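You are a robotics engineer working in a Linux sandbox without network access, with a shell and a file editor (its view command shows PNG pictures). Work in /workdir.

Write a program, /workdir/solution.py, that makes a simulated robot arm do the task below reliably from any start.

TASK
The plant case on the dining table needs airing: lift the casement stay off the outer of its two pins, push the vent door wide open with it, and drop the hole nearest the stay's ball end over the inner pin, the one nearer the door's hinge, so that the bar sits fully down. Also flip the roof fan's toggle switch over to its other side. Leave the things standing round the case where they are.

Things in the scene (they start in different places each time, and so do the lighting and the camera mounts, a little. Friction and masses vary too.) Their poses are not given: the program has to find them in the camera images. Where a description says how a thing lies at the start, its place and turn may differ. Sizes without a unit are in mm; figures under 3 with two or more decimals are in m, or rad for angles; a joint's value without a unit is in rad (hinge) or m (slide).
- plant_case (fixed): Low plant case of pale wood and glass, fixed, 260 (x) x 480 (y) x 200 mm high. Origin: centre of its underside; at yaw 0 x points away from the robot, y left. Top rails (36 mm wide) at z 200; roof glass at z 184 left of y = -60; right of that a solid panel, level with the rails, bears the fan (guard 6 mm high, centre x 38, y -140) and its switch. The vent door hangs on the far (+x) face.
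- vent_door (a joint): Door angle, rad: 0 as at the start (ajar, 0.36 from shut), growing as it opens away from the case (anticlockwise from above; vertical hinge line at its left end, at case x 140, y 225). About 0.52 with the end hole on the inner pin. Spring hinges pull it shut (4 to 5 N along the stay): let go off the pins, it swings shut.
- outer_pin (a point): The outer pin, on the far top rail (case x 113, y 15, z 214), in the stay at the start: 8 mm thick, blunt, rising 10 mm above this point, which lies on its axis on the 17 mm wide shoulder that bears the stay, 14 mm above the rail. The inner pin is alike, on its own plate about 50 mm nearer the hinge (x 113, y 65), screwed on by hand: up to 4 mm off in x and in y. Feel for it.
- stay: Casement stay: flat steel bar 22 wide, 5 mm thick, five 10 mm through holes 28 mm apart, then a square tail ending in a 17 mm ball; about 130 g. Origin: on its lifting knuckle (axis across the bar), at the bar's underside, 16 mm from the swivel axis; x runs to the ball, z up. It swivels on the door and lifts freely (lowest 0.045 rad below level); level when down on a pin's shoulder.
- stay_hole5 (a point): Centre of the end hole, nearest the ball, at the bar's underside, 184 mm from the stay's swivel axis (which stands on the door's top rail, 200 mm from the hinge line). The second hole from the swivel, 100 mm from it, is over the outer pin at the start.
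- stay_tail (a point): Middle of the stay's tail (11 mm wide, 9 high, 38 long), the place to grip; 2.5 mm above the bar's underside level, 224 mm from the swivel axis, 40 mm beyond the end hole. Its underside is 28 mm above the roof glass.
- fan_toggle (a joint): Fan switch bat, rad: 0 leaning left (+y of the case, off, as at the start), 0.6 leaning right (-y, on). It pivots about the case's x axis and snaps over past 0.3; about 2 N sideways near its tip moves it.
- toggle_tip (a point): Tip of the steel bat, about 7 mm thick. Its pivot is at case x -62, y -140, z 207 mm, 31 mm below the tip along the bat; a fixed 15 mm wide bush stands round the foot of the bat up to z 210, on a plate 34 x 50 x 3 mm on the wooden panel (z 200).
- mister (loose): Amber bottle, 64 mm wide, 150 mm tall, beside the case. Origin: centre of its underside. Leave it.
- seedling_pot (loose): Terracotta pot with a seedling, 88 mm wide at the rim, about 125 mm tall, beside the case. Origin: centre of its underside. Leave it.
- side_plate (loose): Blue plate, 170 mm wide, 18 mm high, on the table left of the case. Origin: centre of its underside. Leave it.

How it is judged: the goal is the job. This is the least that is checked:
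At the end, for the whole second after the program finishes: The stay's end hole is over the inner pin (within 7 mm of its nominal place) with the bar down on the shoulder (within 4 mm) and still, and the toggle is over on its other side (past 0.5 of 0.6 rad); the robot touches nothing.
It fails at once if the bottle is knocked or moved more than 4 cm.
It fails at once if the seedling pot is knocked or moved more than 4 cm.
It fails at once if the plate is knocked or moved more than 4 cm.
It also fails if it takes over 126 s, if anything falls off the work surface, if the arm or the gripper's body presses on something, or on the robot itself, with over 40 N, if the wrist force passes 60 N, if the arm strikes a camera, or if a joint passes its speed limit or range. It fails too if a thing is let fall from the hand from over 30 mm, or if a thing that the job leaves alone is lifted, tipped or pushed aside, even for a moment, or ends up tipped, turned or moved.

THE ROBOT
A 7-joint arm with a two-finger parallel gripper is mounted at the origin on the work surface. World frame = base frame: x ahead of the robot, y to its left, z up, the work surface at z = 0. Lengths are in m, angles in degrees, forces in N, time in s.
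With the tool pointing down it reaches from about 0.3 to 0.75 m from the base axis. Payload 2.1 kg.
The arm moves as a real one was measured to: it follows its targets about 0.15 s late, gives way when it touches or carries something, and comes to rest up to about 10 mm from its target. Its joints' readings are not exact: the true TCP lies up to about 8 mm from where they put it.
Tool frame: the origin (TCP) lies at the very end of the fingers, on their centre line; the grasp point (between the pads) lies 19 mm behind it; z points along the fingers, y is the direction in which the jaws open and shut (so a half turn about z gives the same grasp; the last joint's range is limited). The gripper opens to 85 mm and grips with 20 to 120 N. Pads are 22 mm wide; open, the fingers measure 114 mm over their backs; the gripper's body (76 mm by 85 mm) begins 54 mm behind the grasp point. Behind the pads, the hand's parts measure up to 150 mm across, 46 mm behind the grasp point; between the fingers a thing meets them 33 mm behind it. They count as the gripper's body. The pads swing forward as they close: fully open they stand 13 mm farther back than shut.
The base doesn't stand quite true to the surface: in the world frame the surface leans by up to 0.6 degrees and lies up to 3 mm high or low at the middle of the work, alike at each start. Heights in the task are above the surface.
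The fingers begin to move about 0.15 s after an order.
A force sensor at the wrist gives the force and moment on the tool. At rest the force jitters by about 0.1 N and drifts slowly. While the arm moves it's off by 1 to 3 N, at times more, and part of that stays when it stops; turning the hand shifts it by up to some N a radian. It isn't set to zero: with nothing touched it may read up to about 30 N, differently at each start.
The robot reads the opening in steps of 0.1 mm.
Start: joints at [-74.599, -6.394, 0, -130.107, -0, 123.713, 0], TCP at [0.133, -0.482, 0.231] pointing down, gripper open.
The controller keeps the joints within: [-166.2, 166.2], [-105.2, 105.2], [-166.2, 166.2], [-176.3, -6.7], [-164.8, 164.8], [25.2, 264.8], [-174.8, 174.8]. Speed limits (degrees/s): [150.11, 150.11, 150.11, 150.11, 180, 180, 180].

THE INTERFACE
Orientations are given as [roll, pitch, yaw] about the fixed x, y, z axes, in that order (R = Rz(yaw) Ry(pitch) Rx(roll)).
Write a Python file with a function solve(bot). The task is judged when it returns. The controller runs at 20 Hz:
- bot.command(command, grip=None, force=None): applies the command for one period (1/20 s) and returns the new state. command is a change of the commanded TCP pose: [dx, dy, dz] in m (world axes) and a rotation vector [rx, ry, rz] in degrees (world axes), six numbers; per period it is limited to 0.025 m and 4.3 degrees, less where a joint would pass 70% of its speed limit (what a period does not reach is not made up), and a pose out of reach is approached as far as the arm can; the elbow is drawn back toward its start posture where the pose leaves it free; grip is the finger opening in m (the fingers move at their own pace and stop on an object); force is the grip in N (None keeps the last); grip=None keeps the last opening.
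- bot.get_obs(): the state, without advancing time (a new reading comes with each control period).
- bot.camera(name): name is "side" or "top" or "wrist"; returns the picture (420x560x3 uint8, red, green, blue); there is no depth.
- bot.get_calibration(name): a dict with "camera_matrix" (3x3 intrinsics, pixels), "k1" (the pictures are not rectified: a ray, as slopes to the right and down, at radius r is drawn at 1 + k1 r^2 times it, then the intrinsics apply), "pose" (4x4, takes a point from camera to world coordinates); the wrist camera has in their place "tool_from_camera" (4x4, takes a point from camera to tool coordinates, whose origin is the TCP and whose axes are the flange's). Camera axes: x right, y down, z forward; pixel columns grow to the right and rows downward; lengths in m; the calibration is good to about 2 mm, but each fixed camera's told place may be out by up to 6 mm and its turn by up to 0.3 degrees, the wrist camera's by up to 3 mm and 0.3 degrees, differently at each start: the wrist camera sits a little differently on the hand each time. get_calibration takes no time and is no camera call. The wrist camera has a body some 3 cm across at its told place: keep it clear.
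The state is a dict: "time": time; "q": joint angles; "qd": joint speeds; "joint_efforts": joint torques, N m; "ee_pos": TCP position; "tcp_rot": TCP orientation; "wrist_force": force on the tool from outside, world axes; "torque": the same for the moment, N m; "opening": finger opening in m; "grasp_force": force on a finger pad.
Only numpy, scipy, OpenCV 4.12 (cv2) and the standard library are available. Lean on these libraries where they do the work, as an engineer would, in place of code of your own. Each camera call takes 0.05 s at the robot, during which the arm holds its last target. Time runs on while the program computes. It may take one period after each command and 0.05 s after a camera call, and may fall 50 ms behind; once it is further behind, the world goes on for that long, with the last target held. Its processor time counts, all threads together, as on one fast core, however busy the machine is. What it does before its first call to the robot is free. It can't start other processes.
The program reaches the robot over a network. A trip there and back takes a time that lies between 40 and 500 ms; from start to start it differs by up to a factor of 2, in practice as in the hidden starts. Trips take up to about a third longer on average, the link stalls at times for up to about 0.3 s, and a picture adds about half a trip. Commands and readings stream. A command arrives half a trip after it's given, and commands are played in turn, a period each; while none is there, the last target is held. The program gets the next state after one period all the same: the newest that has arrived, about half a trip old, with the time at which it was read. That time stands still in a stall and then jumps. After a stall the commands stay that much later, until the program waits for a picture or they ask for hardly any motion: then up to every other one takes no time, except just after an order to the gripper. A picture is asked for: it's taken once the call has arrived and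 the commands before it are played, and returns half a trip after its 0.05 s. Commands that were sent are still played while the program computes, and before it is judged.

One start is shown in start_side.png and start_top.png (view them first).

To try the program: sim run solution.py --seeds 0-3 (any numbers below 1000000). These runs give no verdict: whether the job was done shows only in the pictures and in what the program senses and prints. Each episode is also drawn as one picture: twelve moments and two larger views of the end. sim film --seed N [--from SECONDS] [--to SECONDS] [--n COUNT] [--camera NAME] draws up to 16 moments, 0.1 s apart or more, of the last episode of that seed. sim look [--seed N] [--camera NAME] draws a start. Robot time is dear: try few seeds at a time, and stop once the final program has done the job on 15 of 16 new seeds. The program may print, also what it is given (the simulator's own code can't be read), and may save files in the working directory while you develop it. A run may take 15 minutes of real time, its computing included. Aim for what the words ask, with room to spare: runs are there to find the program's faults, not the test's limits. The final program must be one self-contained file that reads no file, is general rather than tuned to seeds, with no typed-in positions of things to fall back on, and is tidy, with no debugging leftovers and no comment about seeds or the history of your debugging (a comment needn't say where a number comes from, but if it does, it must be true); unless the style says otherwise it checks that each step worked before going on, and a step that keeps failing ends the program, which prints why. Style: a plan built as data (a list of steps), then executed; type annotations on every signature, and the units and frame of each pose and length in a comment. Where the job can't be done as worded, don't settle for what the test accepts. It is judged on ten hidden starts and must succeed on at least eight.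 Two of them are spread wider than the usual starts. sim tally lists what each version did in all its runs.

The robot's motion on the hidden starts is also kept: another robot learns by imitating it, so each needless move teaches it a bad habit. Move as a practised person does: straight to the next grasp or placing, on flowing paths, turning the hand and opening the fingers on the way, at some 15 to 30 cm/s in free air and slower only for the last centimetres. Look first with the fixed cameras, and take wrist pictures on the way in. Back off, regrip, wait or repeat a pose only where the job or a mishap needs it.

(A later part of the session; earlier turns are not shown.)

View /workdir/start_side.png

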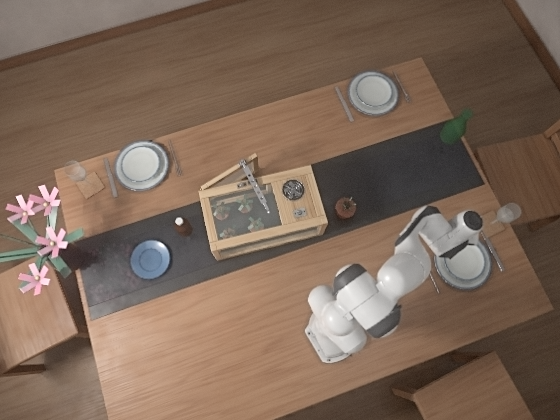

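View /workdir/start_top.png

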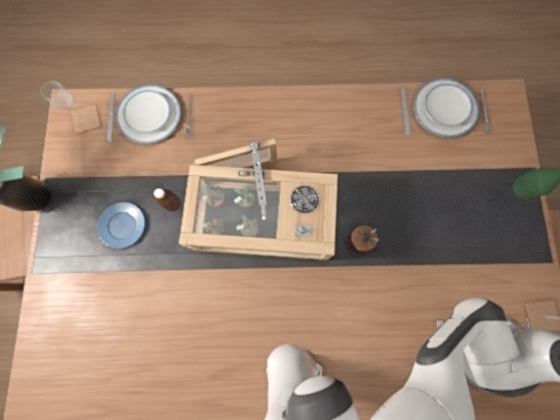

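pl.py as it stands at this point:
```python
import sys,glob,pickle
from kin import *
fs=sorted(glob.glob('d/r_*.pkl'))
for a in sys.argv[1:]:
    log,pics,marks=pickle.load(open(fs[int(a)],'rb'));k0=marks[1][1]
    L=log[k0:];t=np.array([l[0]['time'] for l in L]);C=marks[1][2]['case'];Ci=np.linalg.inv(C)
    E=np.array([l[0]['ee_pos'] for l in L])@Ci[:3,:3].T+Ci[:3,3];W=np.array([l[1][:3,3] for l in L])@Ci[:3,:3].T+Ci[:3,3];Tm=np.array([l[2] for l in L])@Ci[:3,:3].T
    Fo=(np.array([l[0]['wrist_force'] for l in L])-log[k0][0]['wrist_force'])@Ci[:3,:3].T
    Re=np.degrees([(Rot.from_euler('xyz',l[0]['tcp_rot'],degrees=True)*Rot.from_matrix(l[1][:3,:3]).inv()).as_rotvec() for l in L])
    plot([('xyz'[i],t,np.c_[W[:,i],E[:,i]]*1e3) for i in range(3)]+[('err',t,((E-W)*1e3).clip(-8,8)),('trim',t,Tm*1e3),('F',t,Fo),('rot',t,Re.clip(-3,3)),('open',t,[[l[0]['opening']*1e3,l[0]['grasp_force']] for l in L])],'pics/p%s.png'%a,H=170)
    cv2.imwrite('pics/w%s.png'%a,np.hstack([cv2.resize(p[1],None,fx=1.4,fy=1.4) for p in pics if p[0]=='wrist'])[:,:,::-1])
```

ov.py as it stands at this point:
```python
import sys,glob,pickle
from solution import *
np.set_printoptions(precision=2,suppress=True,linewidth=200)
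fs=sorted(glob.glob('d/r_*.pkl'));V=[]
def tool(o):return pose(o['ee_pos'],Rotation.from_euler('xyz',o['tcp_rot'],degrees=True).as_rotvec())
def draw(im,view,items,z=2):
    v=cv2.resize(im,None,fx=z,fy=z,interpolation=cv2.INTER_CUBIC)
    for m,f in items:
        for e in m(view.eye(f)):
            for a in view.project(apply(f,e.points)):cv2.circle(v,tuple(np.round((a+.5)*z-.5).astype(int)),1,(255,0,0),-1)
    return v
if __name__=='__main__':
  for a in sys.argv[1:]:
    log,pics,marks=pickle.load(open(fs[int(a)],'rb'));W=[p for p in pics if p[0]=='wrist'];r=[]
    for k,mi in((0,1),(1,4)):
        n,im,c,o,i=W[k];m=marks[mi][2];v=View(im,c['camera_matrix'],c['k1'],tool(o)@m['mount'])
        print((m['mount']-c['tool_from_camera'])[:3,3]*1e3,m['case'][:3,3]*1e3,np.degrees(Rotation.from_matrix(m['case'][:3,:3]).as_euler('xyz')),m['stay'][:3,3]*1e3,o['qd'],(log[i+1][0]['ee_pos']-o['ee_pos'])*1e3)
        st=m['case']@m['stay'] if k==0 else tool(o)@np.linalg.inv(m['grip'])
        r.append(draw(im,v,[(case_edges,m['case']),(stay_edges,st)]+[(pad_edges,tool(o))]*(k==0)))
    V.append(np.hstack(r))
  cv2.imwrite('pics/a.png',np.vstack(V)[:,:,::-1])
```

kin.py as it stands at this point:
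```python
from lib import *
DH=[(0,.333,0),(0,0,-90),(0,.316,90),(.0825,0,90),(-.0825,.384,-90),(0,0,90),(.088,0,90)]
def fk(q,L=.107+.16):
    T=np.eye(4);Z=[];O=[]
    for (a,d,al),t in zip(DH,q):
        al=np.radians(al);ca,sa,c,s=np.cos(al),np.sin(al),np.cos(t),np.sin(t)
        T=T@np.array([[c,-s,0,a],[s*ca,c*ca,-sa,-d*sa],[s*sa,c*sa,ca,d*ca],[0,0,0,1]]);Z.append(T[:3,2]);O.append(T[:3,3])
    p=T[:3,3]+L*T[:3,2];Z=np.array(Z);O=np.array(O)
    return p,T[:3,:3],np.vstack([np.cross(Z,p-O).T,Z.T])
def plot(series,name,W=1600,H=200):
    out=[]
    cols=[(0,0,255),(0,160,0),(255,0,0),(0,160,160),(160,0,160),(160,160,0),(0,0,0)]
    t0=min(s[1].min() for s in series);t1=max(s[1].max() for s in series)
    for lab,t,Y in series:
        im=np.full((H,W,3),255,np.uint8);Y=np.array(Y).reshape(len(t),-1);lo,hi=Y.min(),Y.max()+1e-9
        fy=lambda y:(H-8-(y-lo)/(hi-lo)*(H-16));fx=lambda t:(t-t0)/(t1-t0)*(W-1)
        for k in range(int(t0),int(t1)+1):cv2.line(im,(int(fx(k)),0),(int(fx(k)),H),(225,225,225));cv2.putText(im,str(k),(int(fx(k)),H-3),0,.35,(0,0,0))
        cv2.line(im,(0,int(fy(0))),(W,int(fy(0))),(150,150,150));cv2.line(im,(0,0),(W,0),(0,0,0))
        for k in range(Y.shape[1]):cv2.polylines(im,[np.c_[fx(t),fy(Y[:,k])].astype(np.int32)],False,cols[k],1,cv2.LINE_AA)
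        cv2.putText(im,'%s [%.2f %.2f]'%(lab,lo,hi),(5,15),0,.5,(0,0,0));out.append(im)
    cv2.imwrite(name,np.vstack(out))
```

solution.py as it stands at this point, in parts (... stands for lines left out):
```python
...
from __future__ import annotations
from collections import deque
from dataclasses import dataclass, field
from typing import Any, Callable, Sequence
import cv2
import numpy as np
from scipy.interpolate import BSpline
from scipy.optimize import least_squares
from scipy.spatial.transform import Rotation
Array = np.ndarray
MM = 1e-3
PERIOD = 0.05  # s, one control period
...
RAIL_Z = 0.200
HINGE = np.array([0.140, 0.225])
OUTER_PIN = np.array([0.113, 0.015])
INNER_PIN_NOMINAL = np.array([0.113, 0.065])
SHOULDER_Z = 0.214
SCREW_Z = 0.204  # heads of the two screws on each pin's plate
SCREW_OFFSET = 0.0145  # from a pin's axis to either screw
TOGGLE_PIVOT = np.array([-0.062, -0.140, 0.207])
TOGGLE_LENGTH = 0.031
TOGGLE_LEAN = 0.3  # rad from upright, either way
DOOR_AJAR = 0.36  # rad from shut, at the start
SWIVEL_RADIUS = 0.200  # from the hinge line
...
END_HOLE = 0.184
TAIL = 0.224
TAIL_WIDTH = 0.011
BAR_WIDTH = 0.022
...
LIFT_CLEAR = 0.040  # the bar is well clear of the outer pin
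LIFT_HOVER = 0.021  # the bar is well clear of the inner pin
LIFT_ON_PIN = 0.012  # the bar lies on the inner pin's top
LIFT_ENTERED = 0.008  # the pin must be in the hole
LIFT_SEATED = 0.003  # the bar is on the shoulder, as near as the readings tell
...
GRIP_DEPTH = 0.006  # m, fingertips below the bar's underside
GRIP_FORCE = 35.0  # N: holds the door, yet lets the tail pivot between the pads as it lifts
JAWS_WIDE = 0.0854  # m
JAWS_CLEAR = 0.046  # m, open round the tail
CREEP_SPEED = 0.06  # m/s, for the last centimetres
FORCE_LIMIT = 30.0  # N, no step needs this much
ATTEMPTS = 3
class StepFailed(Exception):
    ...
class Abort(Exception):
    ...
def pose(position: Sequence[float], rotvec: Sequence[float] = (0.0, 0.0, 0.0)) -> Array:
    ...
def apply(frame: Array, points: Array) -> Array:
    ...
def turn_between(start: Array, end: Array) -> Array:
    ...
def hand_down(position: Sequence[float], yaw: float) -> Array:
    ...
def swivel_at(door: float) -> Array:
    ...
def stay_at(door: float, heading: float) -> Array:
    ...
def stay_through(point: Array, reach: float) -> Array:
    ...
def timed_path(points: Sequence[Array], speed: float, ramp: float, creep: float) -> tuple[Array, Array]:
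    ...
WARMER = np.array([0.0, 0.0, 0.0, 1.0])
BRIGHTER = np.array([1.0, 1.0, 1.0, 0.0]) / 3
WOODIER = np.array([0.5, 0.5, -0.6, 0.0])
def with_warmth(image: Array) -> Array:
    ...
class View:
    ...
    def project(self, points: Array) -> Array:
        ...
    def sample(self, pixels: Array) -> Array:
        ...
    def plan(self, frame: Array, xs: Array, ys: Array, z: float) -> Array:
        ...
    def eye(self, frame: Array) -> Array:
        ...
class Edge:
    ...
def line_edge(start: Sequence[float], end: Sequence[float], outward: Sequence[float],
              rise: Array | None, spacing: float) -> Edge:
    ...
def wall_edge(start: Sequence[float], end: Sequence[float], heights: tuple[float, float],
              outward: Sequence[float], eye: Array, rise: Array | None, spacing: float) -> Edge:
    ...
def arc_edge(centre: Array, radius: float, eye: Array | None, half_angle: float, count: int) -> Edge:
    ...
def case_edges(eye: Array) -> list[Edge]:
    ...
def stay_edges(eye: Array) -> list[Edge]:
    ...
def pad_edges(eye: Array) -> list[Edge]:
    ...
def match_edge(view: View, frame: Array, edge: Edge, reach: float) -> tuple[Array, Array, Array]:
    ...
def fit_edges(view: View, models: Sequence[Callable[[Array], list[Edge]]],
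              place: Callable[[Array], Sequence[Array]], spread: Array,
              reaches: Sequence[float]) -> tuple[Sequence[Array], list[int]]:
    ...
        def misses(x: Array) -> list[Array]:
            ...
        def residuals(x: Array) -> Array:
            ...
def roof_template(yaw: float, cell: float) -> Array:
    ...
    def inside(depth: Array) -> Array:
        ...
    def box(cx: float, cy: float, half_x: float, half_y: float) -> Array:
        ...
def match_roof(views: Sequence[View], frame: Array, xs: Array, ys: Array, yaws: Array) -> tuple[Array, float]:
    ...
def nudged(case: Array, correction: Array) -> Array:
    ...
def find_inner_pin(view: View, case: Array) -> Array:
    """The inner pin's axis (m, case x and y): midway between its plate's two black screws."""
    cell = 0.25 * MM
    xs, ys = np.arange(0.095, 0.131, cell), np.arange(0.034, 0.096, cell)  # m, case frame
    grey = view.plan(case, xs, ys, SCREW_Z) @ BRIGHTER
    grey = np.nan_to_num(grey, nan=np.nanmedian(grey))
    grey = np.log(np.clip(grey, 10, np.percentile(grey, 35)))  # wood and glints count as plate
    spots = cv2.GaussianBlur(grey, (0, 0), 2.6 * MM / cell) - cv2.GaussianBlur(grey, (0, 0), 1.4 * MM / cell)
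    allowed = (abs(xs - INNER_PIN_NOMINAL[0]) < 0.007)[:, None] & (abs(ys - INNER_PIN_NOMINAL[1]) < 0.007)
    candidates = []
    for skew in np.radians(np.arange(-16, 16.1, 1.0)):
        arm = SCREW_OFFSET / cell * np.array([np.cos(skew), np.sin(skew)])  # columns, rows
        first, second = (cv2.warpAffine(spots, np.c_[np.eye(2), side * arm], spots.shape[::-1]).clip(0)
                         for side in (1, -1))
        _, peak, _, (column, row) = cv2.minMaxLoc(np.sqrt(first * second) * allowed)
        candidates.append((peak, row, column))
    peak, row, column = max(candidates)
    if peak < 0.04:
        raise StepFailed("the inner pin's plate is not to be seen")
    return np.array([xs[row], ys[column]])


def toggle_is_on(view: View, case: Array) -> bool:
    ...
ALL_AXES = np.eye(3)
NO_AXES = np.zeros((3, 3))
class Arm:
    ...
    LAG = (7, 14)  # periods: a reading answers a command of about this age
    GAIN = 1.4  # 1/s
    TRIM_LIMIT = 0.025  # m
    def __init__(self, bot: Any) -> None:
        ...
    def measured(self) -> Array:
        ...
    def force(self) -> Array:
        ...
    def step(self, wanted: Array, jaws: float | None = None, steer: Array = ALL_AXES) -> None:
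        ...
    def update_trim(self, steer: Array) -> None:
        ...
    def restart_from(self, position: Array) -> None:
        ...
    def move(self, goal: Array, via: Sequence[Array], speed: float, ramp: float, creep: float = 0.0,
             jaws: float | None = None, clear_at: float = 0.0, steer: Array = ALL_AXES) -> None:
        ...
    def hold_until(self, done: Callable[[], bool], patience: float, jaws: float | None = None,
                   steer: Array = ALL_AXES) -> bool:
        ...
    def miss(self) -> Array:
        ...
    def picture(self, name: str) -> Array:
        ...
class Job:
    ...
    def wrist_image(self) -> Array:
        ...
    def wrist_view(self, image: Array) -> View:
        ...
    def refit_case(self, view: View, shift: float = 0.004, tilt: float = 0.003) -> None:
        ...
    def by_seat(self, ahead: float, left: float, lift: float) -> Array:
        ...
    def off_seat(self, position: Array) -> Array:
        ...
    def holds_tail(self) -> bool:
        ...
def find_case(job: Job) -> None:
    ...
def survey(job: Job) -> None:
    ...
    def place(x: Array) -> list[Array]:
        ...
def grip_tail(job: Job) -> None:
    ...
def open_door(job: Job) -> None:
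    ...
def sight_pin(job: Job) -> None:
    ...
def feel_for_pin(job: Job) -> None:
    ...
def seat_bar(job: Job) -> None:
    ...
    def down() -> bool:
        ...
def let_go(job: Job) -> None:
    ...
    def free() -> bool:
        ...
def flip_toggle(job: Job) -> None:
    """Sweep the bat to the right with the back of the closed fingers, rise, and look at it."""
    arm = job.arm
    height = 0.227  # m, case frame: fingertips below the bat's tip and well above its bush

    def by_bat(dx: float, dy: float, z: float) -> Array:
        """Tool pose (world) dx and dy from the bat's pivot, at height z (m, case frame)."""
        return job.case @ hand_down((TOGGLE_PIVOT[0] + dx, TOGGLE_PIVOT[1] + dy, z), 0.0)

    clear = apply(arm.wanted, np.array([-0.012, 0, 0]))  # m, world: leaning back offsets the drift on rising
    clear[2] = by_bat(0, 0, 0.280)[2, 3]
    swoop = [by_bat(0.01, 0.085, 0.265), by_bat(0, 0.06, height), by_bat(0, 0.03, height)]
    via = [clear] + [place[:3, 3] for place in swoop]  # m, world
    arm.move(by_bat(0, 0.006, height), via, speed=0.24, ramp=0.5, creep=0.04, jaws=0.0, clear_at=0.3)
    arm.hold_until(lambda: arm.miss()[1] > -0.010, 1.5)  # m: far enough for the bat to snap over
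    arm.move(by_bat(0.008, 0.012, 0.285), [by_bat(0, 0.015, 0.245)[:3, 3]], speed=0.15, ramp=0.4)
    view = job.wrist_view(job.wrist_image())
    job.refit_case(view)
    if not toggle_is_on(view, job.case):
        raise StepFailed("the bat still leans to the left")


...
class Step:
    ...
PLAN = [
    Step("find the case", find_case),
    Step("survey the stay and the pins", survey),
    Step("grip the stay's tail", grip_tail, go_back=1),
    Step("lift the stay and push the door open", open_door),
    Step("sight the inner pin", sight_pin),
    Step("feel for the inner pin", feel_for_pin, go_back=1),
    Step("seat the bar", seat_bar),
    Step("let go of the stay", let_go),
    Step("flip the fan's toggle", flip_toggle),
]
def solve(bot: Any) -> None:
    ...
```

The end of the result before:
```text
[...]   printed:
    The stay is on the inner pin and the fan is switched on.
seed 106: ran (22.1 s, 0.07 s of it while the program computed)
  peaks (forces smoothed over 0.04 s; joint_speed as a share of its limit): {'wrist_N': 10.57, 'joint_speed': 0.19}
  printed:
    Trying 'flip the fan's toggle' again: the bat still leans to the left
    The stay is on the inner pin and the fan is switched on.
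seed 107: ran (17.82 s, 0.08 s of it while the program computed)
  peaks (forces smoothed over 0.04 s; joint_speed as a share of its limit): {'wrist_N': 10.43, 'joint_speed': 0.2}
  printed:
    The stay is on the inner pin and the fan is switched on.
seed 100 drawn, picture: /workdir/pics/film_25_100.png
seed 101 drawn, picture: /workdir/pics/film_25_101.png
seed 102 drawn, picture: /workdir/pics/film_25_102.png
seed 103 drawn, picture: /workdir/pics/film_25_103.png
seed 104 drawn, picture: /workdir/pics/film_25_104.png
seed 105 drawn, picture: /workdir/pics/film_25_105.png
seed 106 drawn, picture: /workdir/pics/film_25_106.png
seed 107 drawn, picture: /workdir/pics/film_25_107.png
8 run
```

```bash
cd /workdir; cat solution.py wrap.txt > dev.py; sim run dev.py --seeds 106; python3 pl.py 12; cat > t6.py <<'E'
from ov import *
for f in fs[2:]:
    log,pics,marks=pickle.load(open(f,'rb'));m=marks[1][2];p=pics[2];v=View(with_warmth(p[1]),p[2]['camera_matrix'],p[2]['k1'],tool(p[3])@m['mount'])
    a=v.plan(m['case'],np.arange(.135,.095,-.000125),np.arange(.096,.034,-.000125),.204)[...,:3].clip(0,255).astype(np.uint8).copy();q=find_inner_pin(v,m['case'])
    cv2.circle(a,(int((.096-q[1])/.000125),int((.135-q[0])/.000125)),116,(255,0,0));V.append(a)
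V+=[V[0]*0]*(-len(V)%4);cv2.imwrite('pics/a.png',np.vstack([np.hstack(V[i:i+4]) for i in range(0,len(V),4)])[:,:,::-1])
E
python3 t6.py
```

View /workdir/pics/a.png

View /workdir/pics/w12.png

View /workdir/pics/p12.png

```text
seed 106: ran (22.1 s, 0.1 s of it while the program computed)
  peaks (forces smoothed over 0.04 s; joint_speed as a share of its limit): {'wrist_N': 10.48, 'joint_speed': 0.19}
  printed:
     3.85 survey F [-0.9 -1.1  0. ] [ 0.487 -0.22   0.008] [-1.3 -0.6 -1.9] pin [116.   61.5] [[50], [110], [111, 152]]
     6.55 grip_tail F [-0.9 -0.   2.3] grip [224.1   0.   -4.7] 
     8.99 sight_pin F [-5.4 -1.7  1.7] off [-15.   -1.1  22.3] [[74]]
    12.27 feel_for_pin F [-8.4 -0.5  1.8] off [0.4 0.9 7.8] 
    13.15 seat_bar F [-5.3  0.6  8.1] off [-0.5  1.1  1.5] 
    13.74 let_go F [-0.3  0.1 -0. ] off [-2.5  2.3 -1.3] 
    17.43 flip_toggle F [ 0.1  0.2 -0.4] [[58]]
    Trying 'flip the fan's toggle' again: the bat still leans to the left
    20.70 flip_toggle F [ 0.1  0.2 -0.4] [[52]]
    The stay is on the inner pin and the fan is switched on.
seed 106 drawn, picture: /workdir/pics/film_26_106.png
1 run
```

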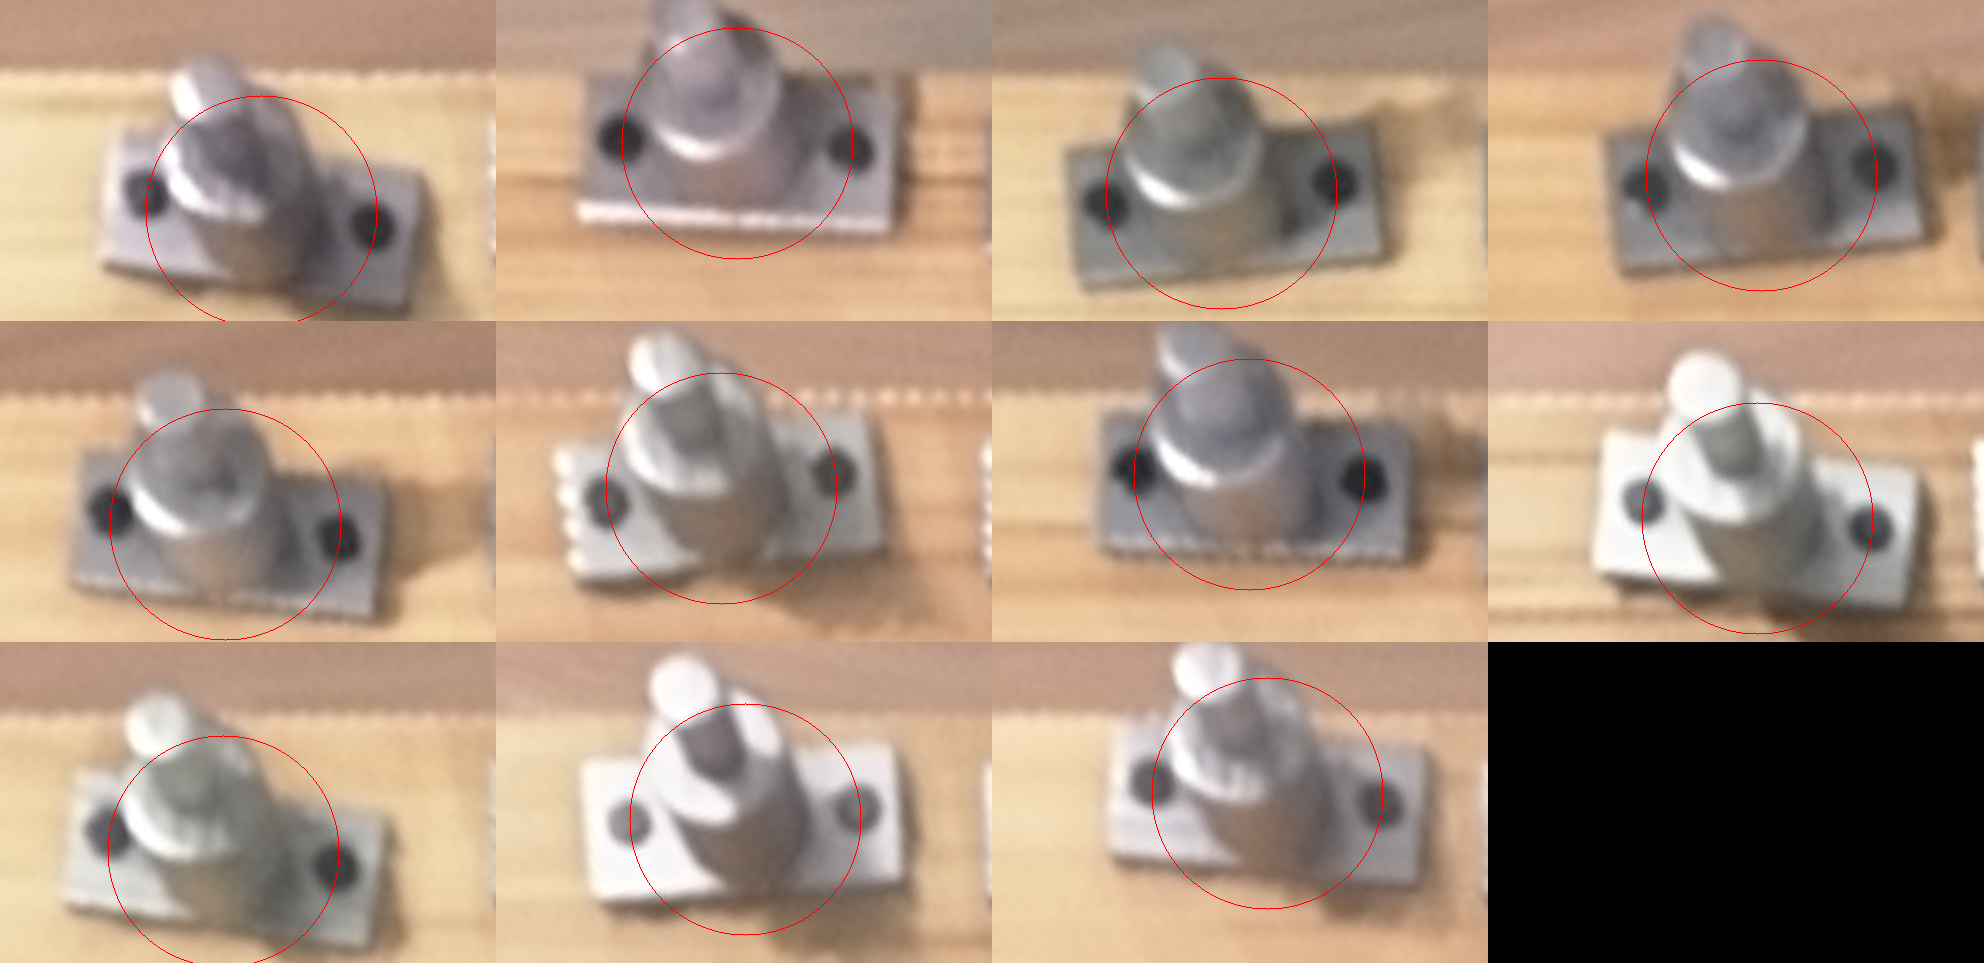

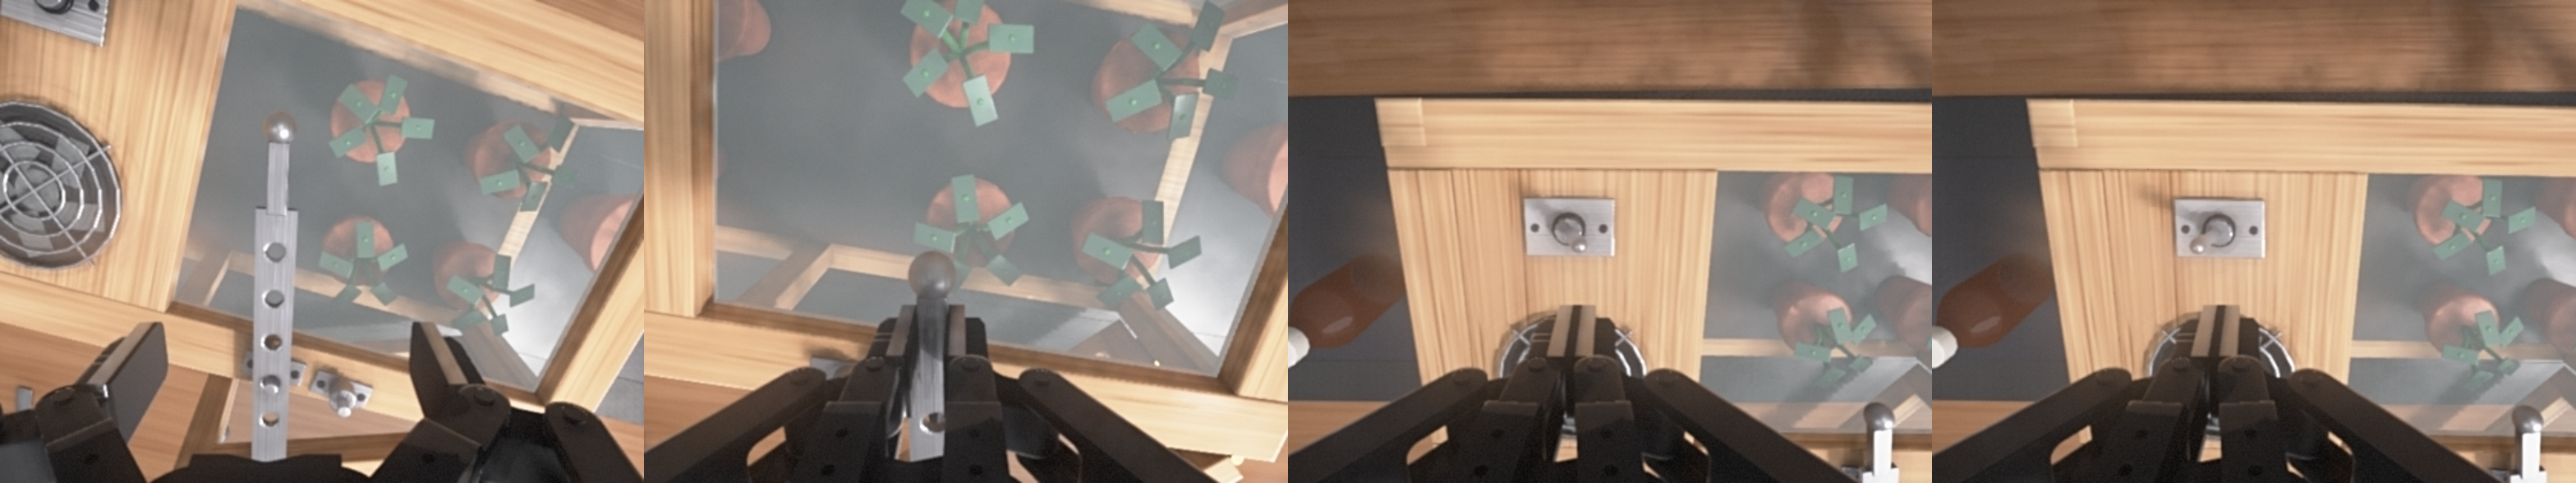

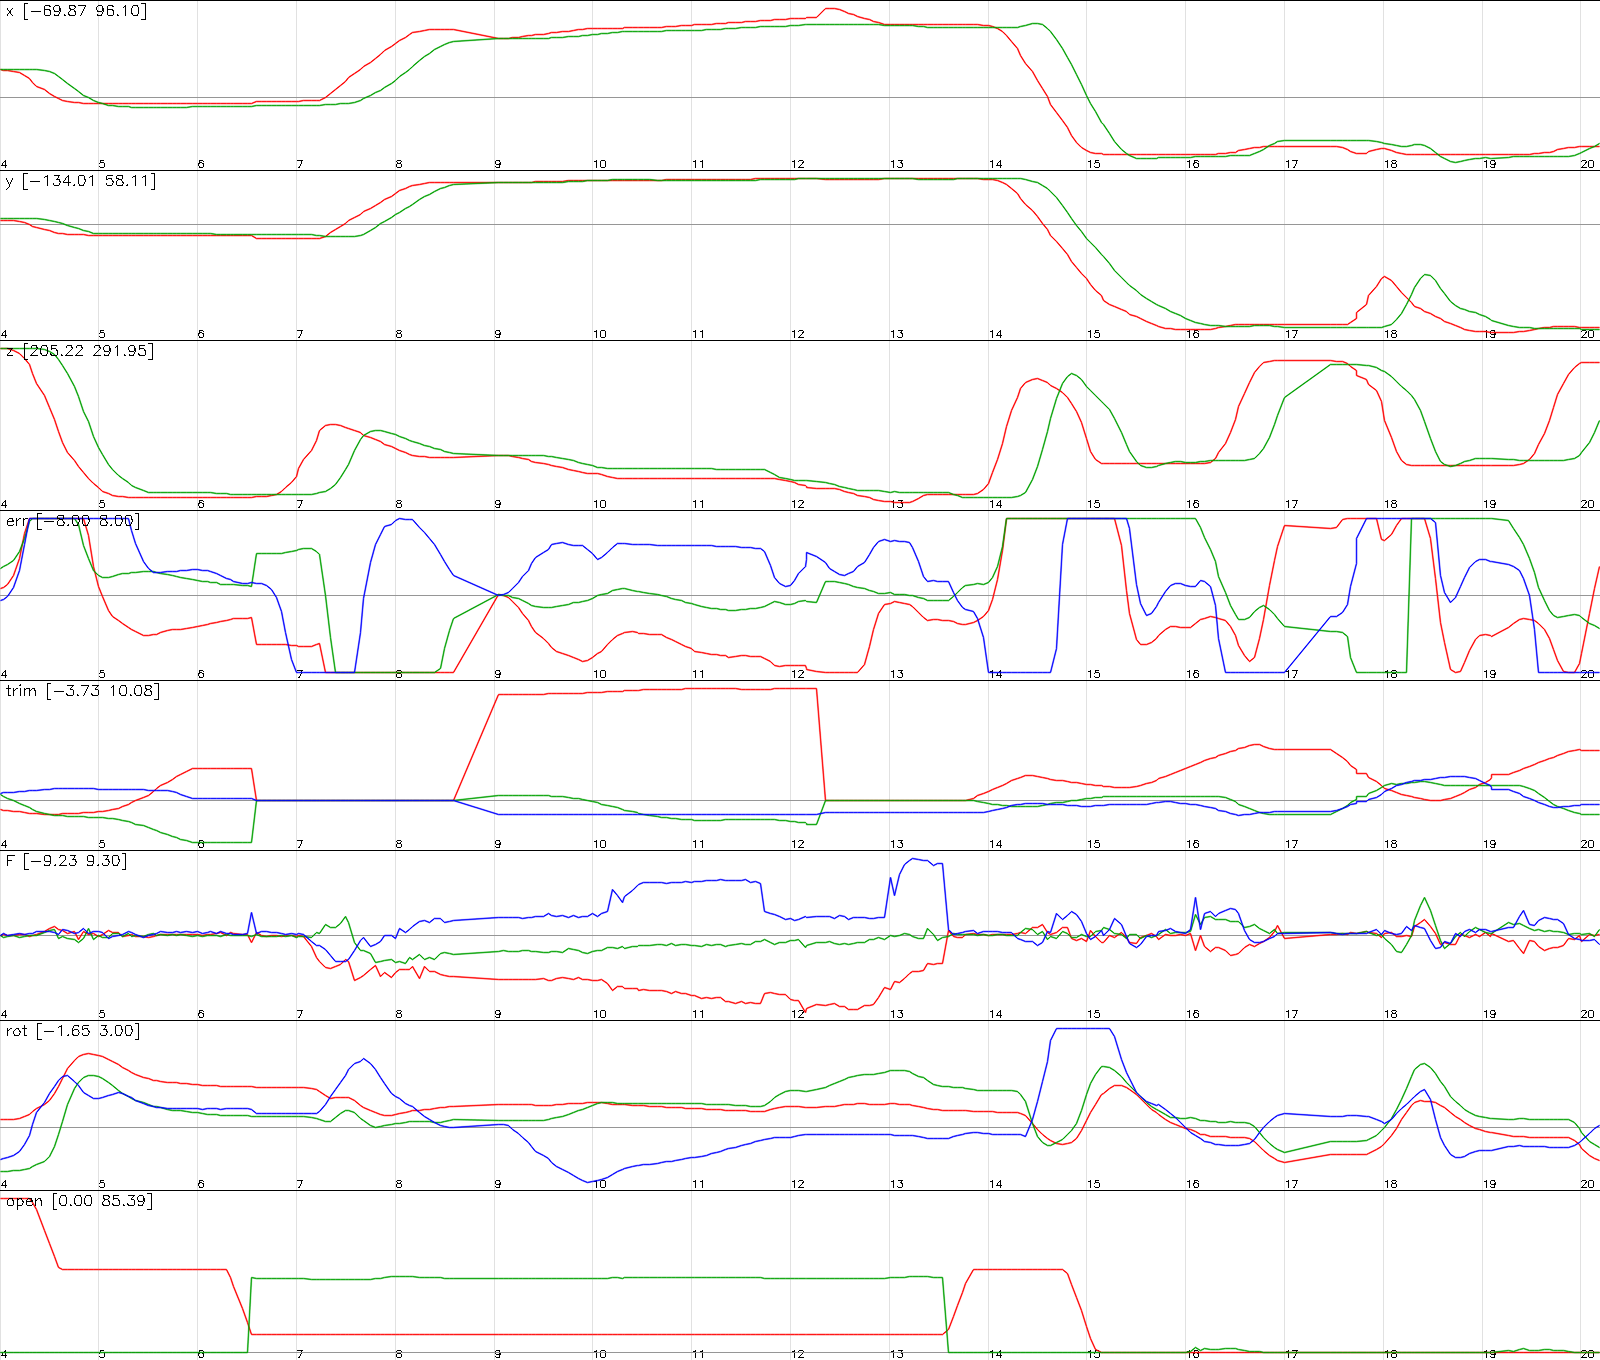

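```bash
cd /workdir; cat > t7.py <<'E'
from ov import *
from kin import plot
import inspect
S=[]
for a in (2,4,6,7,8,11,12):
    log,pics,marks=pickle.load(open(fs[a],'rb'));k=[i for i,m in enumerate(marks) if 'flip' in m[0]][0];m=marks[k][2];Ci=np.linalg.inv(m['case'])
    L=log[marks[k-1][1]:marks[k][1]];P=(apply(Ci,np.array([l[0]['ee_pos'] for l in L]))-[-.062,-.14,0])*1e3;F=np.array([l[0]['wrist_force']-L[0][0]['wrist_force'] for l in L])@Ci[:3,:3].T
    print(a)
    for i in np.where((P[:,1]<28)&(P[:,2]<236))[0][:18]:print('  ',P[i].round(1),F[i].round(1),round(L[i][0]['grasp_force'],1))
src=inspect.getsource(find_inner_pin).replace('    if peak <','    return np.array([xs[row]*1e3,ys[column]*1e3,peak])\n    if peak <')
R=[]
for pc,a,b in((35,2.6,1.4),(60,2.6,1.4),(60,2.1,1.5),(75,2.1,1.5)):
    exec(src.replace('35))','%d))'%pc).replace('2.6 *','%g *'%a).replace('1.4 *','%g *'%b));r=[]
    for f in fs[2:]:
        log,pics,marks=pickle.load(open(f,'rb'));m=marks[1][2];p=pics[2];v=View(with_warmth(p[1]),p[2]['camera_matrix'],p[2]['k1'],tool(p[3])@m['mount']);r.append(find_inner_pin(v,m['case']))
    R.append(np.array(r));print(pc,a,b,'\n',(R[-1]-R[0]*[1,1,0]).T)
E
python3 t7.py
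```

```text
2
   [ -1.4  28.  223.2] [ 0.2  0.5 -1.1] 0.0
   [ -1.6  24.1 223.5] [-0.1  1.6 -0.6] 1.1
   [ -1.4  21.8 224.1] [-1.6  2.4  2.8] 1.9
   [ -1.2  19.1 225. ] [-1.   1.5  0.6] 0.6
   [ -1.3  16.9 225.4] [-1.2  0.9  1.3] 0.5
   [ -1.2  15.  225.7] [-0.3 -0.2 -0.1] 0.0
   [ -1.3  13.  225.9] [-0.3 -0.3 -0.2] 0.0
   [ -1.4  11.5 226. ] [-0.1 -0.4  0. ] 0.0
   [ -1.4  10.9 226.1] [-0.1 -0.  -0.1] 0.0
   [ -1.3  10.9 226.2] [-0.1  0.4 -0.1] 0.0
   [ -1.2  10.9 226.3] [-0.1  0.1 -0.1] 0.0
   [ -1.1  10.9 226.4] [-0.2  0.1 -0.2] 0.0
   [ -1.   10.8 226.5] [-0.   0.1 -0.2] 0.0
   [ -0.8  10.8 226.7] [-0.1  0.1 -0.2] 0.0
   [ -0.5  10.9 227. ] [-0.2 -0.1 -0.2] 0.0
   [ -0.2  11.1 227.2] [-0.6 -0.2 -0.1] 0.0
   [  0.6  11.6 228.1] [-0.6 -0.3 -0.3] 0.0
   [  2.6  12.5 230.3] [-0.5 -0.2 -0.9] 0.0
4
   [ -0.1  26.7 226.8] [0.6 0.1 0.2] 0.0
   [ -0.2  21.5 227.2] [-0.3  3.   4.3] 2.6
   [ -0.   19.6 228.3] [-0.9  1.5  0.5] 0.5
   [  0.   17.6 228.9] [ 0.   1.1 -0.3] 0.3
   [ -0.   15.8 229.1] [0.6 0.8 0.5] 0.4
   [ -0.1  13.6 229.1] [ 0.6 -0.2 -0.2] 0.0
   [ -0.2  12.1 229.1] [ 0.8 -0.3 -0.4] 0.0
   [ -0.3  10.7 229. ] [ 0.5 -0.5 -0.4] 0.0
   [ -0.3  10.2 229.1] [ 0.2 -0.2 -0.2] 0.0
   [ -0.4  10.2 229. ] [ 0.3  0.3 -0.2] 0.0
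   [ -0.4  10.2 229. ] [ 0.2  0.2 -0.1] 0.0
   [ -0.3  10.2 229.1] [ 0.3  0.1 -0.2] 0.0
   [ -0.3  10.3 229. ] [ 0.2  0.2 -0.2] 0.0
   [ -0.3  10.3 229.1] [ 0.2  0.1 -0.2] 0.0
   [ -0.3  10.3 229.1] [ 0.2  0.2 -0.3] 0.0
   [ -0.3  10.4 229.3] [ 0.4  0.1 -0.4] 0.0
   [ -0.1  10.9 229.8] [ 0.2 -0.1 -0.5] 0.0
   [  0.5  12.2 232.1] [ 0.2 -0.2 -1.1] 0.0
6
   [ -0.9  27.7 221.2] [-0.2  0.1  0.1] 0.0
   [ -1.   24.9 221.3] [0.1 2.1 0.4] 1.3
   [ -0.6  22.7 221.9] [-1.8  2.2  3. ] 1.5
   [ -0.4  21.1 222.5] [-1.1  1.5  0.5] 0.7
   [ -0.4  19.4 222.8] [-1.   1.1  1.6] 0.8
   [ -0.2  17.7 223.1] [-0.2  0.4  0.7] 0.3
   [ -0.3  16.3 223.2] [-0.2 -0.  -0.1] 0.0
   [ -0.4  14.7 223.2] [-0.2 -0.3 -0.1] 0.0
   [ -0.5  13.9 223.2] [-0.2 -0.6 -0.2] 0.0
   [ -0.5  13.5 223.3] [-0.2 -0.4 -0.2] 0.0
   [ -0.4  13.4 223.4] [-0.1 -0.1 -0. ] 0.0
   [ -0.3  13.4 223.5] [-0.1 -0.   0.1] 0.0
   [ -0.1  13.4 223.7] [0.1 0.1 0.1] 0.0
   [  0.   13.4 223.8] [-0.1 -0.1  0.1] 0.0
   [  0.4  13.4 224.2] [-0.2 -0.6 -0. ] 0.0
   [  0.9  13.6 224.7] [-0.2 -0.4 -0.2] 0.0
   [  1.4  13.7 225.2] [-0.4 -0.4 -0.3] 0.0
   [  4.5  14.8 228.5] [-0.4 -0.6 -1. ] 0.0
7
   [ -5.1  25.9 228.7] [ 0.2  0.1 -0.5] 0.0
   [ -5.1  24.  228.6] [ 0.5  0.  -0.6] 0.0
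   [ -5.1  20.3 228.3] [-0.6  2.3  0.4] 1.2
   [ -4.6  18.3 228.6] [-2.9  2.5  3.8] 2.7
   [ -4.4  16.8 229.2] [-3.6  1.8  2.4] 1.7
   [ -4.7  15.6 229.4] [-2.4  1.3  2.1] 1.4
   [ -4.7  14.5 229.6] [-1.6  0.8  1.5] 1.0
   [ -4.7  14.  229.7] [-1.7  0.7  1.7] 0.9
   [ -4.5  13.  229.5] [-3.1  0.5  3.4] 1.8
   [ -4.4  12.5 229.5] [-3.6  0.3  3.6] 1.9
   [ -4.4  12.  229.6] [-3.5  0.1  3.2] 1.6
   [ -4.4  11.6 229.6] [-3.4 -0.1  3. ] 1.5
   [ -4.3  11.4 229.7] [-3.  -0.3  2.5] 1.4
   [ -4.   11.4 229.8] [-1.3 -0.6  0.9] 0.6
   [ -2.8  11.9 230.1] [-0.2 -0.4 -0.4] 0.0
   [ -0.6  12.8 231.2] [-0.3  0.1 -0.9] 0.0
   [  2.   13.7 233.3] [-0.7  0.1 -0.7] 0.0
8
   [ -1.4  26.4 221.8] [-0.2 -0.6 -0.6] 0.0
   [ -1.4  22.9 222.2] [-1.1  2.   3.2] 2.2
   [ -1.  21. 223.] [-2.3  1.6  1.4] 1.0
   [ -1.   19.7 223.2] [-1.8  1.4  2.6] 1.4
   [ -1.   18.8 223.4] [-1.3  0.9  1.7] 0.8
   [ -0.9  17.1 223.7] [-0.6  0.   1. ] 0.3
   [ -0.9  16.2 223.8] [-0.4 -0.3  0. ] 0.0
   [ -1.   15.5 223.9] [-0.1 -0.5  0.2] 0.0
   [ -1.1  15.  223.9] [-0.2 -0.4 -0. ] 0.0
   [ -1.1  14.7 223.9] [-0.4 -0.3 -0.2] 0.0
   [ -1.   14.6 224. ] [-0.3 -0.1 -0.1] 0.0
   [ -0.8  14.6 224.1] [-0.3 -0.2 -0.1] 0.0
   [ -0.7  14.5 224.3] [-0.3 -0.3  0.2] 0.0
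   [ -0.5  14.4 224.5] [-0.3 -0.1 -0.1] 0.0
   [ -0.4  14.3 224.6] [-0.3 -0.3 -0. ] 0.0
   [  0.   14.2 225.1] [-0.2 -0.3 -0.2] 0.0
   [  0.7  14.2 225.8] [-0.5 -0.2 -0.1] 0.0
   [  2.1  14.4 227.2] [-0.6 -0.7 -0.8] 0.0
11
   [ -4.8  25.6 228.5] [ 0.2 -0.1  0.5] 0.0
   [ -4.9  21.9 228.5] [-0.1  1.8  1.2] 0.9
   [ -4.6  19.9 228.7] [-1.6  2.5  3.4] 2.3
   [ -4.2  18.6 229.2] [-2.5  2.   2.7] 1.5
   [ -4.3  18.1 229.3] [-2.5  1.5  2.9] 1.6
   [ -4.4  17.1 229.5] [-2.   1.4  2.7] 1.5
   [ -4.3  16.  229.8] [0.1 1.  1.5] 0.8
   [ -4.   15.4 229.9] [-1.   0.6  1.5] 0.6
   [ -3.9  14.9 229.7] [-1.6  0.7  2.2] 1.2
   [ -3.5  14.5 229.7] [-2.   0.6  2.3] 1.1
   [ -3.3  14.1 229.8] [-1.3  0.2  2.2] 0.9
   [ -3.1  13.8 229.7] [-1.3  0.   2.2] 0.9
   [ -2.9  13.6 229.6] [-0.8 -0.2  1.7] 0.6
   [ -2.5  13.5 229.4] [-0.2 -0.1  0.3] 0.0
   [ -2.3  13.5 229.2] [ 0.  -0.2  0.2] 0.0
   [ -1.8  13.5 228.9] [-0.1 -0.2  0. ] 0.0
   [ -0.6  13.6 229.5] [ 0.  -0.3 -0.5] 0.0
   [  0.4  13.6 230.5] [-0.4 -0.4 -0.4] 0.0
12
   [ -3.1  26.2 228.9] [-0.1  0.2 -0.1] 0.0
   [ -3.2  23.2 228.7] [-0.1  0.2 -0.3] 0.0
   [ -3.2  20.3 228.5] [0.1 0.3 0.2] 0.2
   [ -2.8  17.9 228.6] [-2.   2.4  4.1] 2.5
   [ -2.4  16.2 229.2] [-0.1  1.2  0.3] 1.0
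   [ -2.3  15.3 229.3] [-1.5  2.   2.2] 1.8
   [ -2.1  14.4 229.5] [-2.1  2.2  2.4] 1.6
   [ -2.2  14.  229.5] [-1.6  1.9  1.8] 1.4
   [ -2.1  13.7 229.6] [-1.5  1.8  2.2] 1.5
   [ -2.   13.5 229.5] [-1.9  1.7  2.6] 1.7
   [ -1.9  13.4 229.5] [-2.5  1.6  2.8] 1.8
   [ -1.9  13.3 229.5] [-2.4  1.6  2.6] 1.7
   [ -1.8  13.2 229.6] [-2.3  1.5  2.1] 1.5
   [ -1.6  13.3 229.7] [-1.6  0.9  0.1] 0.7
   [ -1.1  13.5 230. ] [-1.3  0.9 -0.9] 0.4
   [  0.2  13.8 231. ] [-1.4  1.2 -1.4] 0.4
   [  3.   14.  233.5] [-1.1  0.7 -1.3] 0.4
35 2.6 1.4 
 [[0.   0.   0.   0.   0.   0.   0.   0.   0.   0.   0.  ]
 [0.   0.   0.   0.   0.   0.   0.   0.   0.   0.   0.  ]
 [0.28 0.33 0.32 0.24 0.32 0.22 0.4  0.2  0.25 0.1  0.21]]
60 2.6 1.4 
 [[0.   0.   0.   0.   0.   0.   0.   0.   0.25 0.25 0.  ]
 [0.   0.   0.   0.   0.   0.   0.   0.   0.   0.   0.  ]
 [0.33 0.34 0.32 0.25 0.35 0.25 0.41 0.25 0.29 0.15 0.24]]
60 2.1 1.5 
 [[0.   0.   0.   0.   0.   0.   0.   0.   0.25 0.25 0.  ]
 [0.   0.   0.   0.   0.   0.   0.   0.   0.   0.   0.  ]
 [0.18 0.19 0.18 0.13 0.19 0.14 0.23 0.14 0.16 0.09 0.14]]
75 2.1 1.5 
 [[0.   0.   0.   0.   0.   0.   0.   0.25 0.25 0.25 0.  ]
 [0.   0.   0.   0.   0.   0.   0.   0.   0.   0.   0.  ]
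 [0.19 0.19 0.18 0.14 0.2  0.14 0.23 0.16 0.17 0.1  0.14]]
```

```bash
cd /workdir; python3 - <<'E'
s=open('/workdir/solution.py').read()
def rep(a,b,n=1):
    global s
    assert s.count(a)>=1,a
    s=s.replace(a,b)
rep("np.percentile(grey, 35)))  # wood and glints count as plate","np.percentile(grey, 60)))  # glints are cut off")
rep("height = 0.227","height = 0.225")
rep("by_bat(0, 0.006, height), via, speed=0.24, ramp=0.5, creep=0.04","by_bat(0, -0.001, height), via, speed=0.24, ramp=0.5, creep=0.045")
rep("arm.hold_until(lambda: arm.miss()[1] > -0.010, 1.5)  # m: far enough for the bat to snap over","arm.hold_until(lambda: arm.miss()[1] > -0.015, 1.0)  # m: the bat's far stop keeps the hand short of its goal")
open('/workdir/solution.py','w').write(s)
E
cat solution.py wrap.txt > dev.py; sim run dev.py --seeds 106 | grep -E "seed|flip|peaks|stay"; sim run dev.py --seeds 9 | grep -E "seed|flip|peaks|stay"; sed -i 's/for a in (2,4,6,7,8,11,12)/for a in (13,14)/; /^src=/,$d' t7.py; python3 t7.py
```

```text
seed 106: ran (18.88 s, 0.1 s of it while the program computed)
  peaks (forces smoothed over 0.04 s; joint_speed as a share of its limit): {'wrist_N': 10.48, 'joint_speed': 0.17}
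    17.47 flip_toggle F [ 0.1  0.3 -0.3] [[52]]
    The stay is on the inner pin and the fan is switched on.
seed 106 drawn, picture: /workdir/pics/film_27_106.png
seed 9: ran (18.22 s, 0.12 s of it while the program computed)
  peaks (forces smoothed over 0.04 s; joint_speed as a share of its limit): {'wrist_N': 10.35, 'joint_speed': 0.21}
    16.82 flip_toggle F [0.1 0.1 0.1] [[54]]
    The stay is on the inner pin and the fan is switched on.
seed 9 drawn, picture: /workdir/pics/film_28_9.png
13
   [ -3.   25.1 226.3] [-0.1  0.2 -0.1] 0.0
   [ -3.1  22.  226.1] [-0.3  2.8  0.7] 1.5
   [ -2.6  19.3 226.6] [-2.9  3.3  5.5] 3.0
   [ -2.3  16.6 227.5] [-0.9  0.8  1. ] 0.7
   [ -2.4  13.8 227.8] [-0.1  0.3  0.9] 0.5
   [ -2.5  11.4 227.8] [ 0.1 -0.2 -0.1] 0.0
   [ -2.5   8.5 227.3] [-0.2  0.2 -0. ] 0.0
   [ -2.4   6.6 226.4] [-0.3 -0.2 -0.7] 0.0
   [ -2.2   5.7 225.9] [-1.5  2.8  2.9] 2.7
   [ -1.8   5.7 225.7] [-5.   4.2  5.1] 3.0
   [ -1.6   5.9 225.9] [-4.1  3.1  3.2] 2.1
   [ -1.6   5.9 225.9] [-3.9  3.   3.3] 2.3
   [ -1.6   5.9 225.9] [-3.9  3.1  3.4] 2.2
   [ -1.5   6.  226. ] [-3.7  2.4  2.5] 1.8
   [ -1.    6.2 226.2] [-2.3  1.4  0.6] 0.8
   [  0.3   6.7 227. ] [-1.   0.3 -0.9] 0.0
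   [  3.3   7.2 229.3] [-0.8 -0.3 -0.7] 0.0
   [  5.9   7.7 231.9] [-0.7 -0.  -0.9] 0.0
14
   [ -4.6  24.9 226.1] [-0.2  0.3 -0.1] 0.0
   [ -4.6  23.  226. ] [ 0.4  0.3 -0.3] 0.2
   [ -4.1  19.7 226.6] [-4.1  3.2  4.1] 2.3
   [ -3.9  17.4 227.3] [-2.1  1.6  1.5] 0.9
   [ -4.1  14.8 227.6] [-0.3  0.8  0.8] 0.5
   [ -4.   12.  227.7] [-0.5  0.1  0.2] 0.0
   [ -4.    9.2 227.3] [-0.2 -0.   0.2] 0.0
   [ -3.9   7.7 226.8] [0.  0.  0.3] 0.0
   [ -3.7   6.2 226.1] [-1.   1.9  2.2] 1.7
   [ -3.    6.  225.9] [-5.6  4.5  5.4] 3.0
   [ -2.9   6.2 225.9] [-3.8  3.   3.6] 2.0
   [ -2.8   6.3 226. ] [-3.7  2.9  3. ] 1.9
   [ -2.8   6.3 225.9] [-3.7  2.8  3.2] 1.8
   [ -2.8   6.4 225.9] [-3.1  2.3  2.9] 1.7
   [ -2.7   6.6 226. ] [-2.1  1.5  1.4] 1.0
   [ -2.1   7.  226.3] [-0.1  0.1 -0.5] 0.0
   [ -0.7   7.3 227.4] [-0.5 -0.4 -0.7] 0.0
   [  1.7   7.9 229.5] [-0.2  0.2 -0.7] 0.0
```

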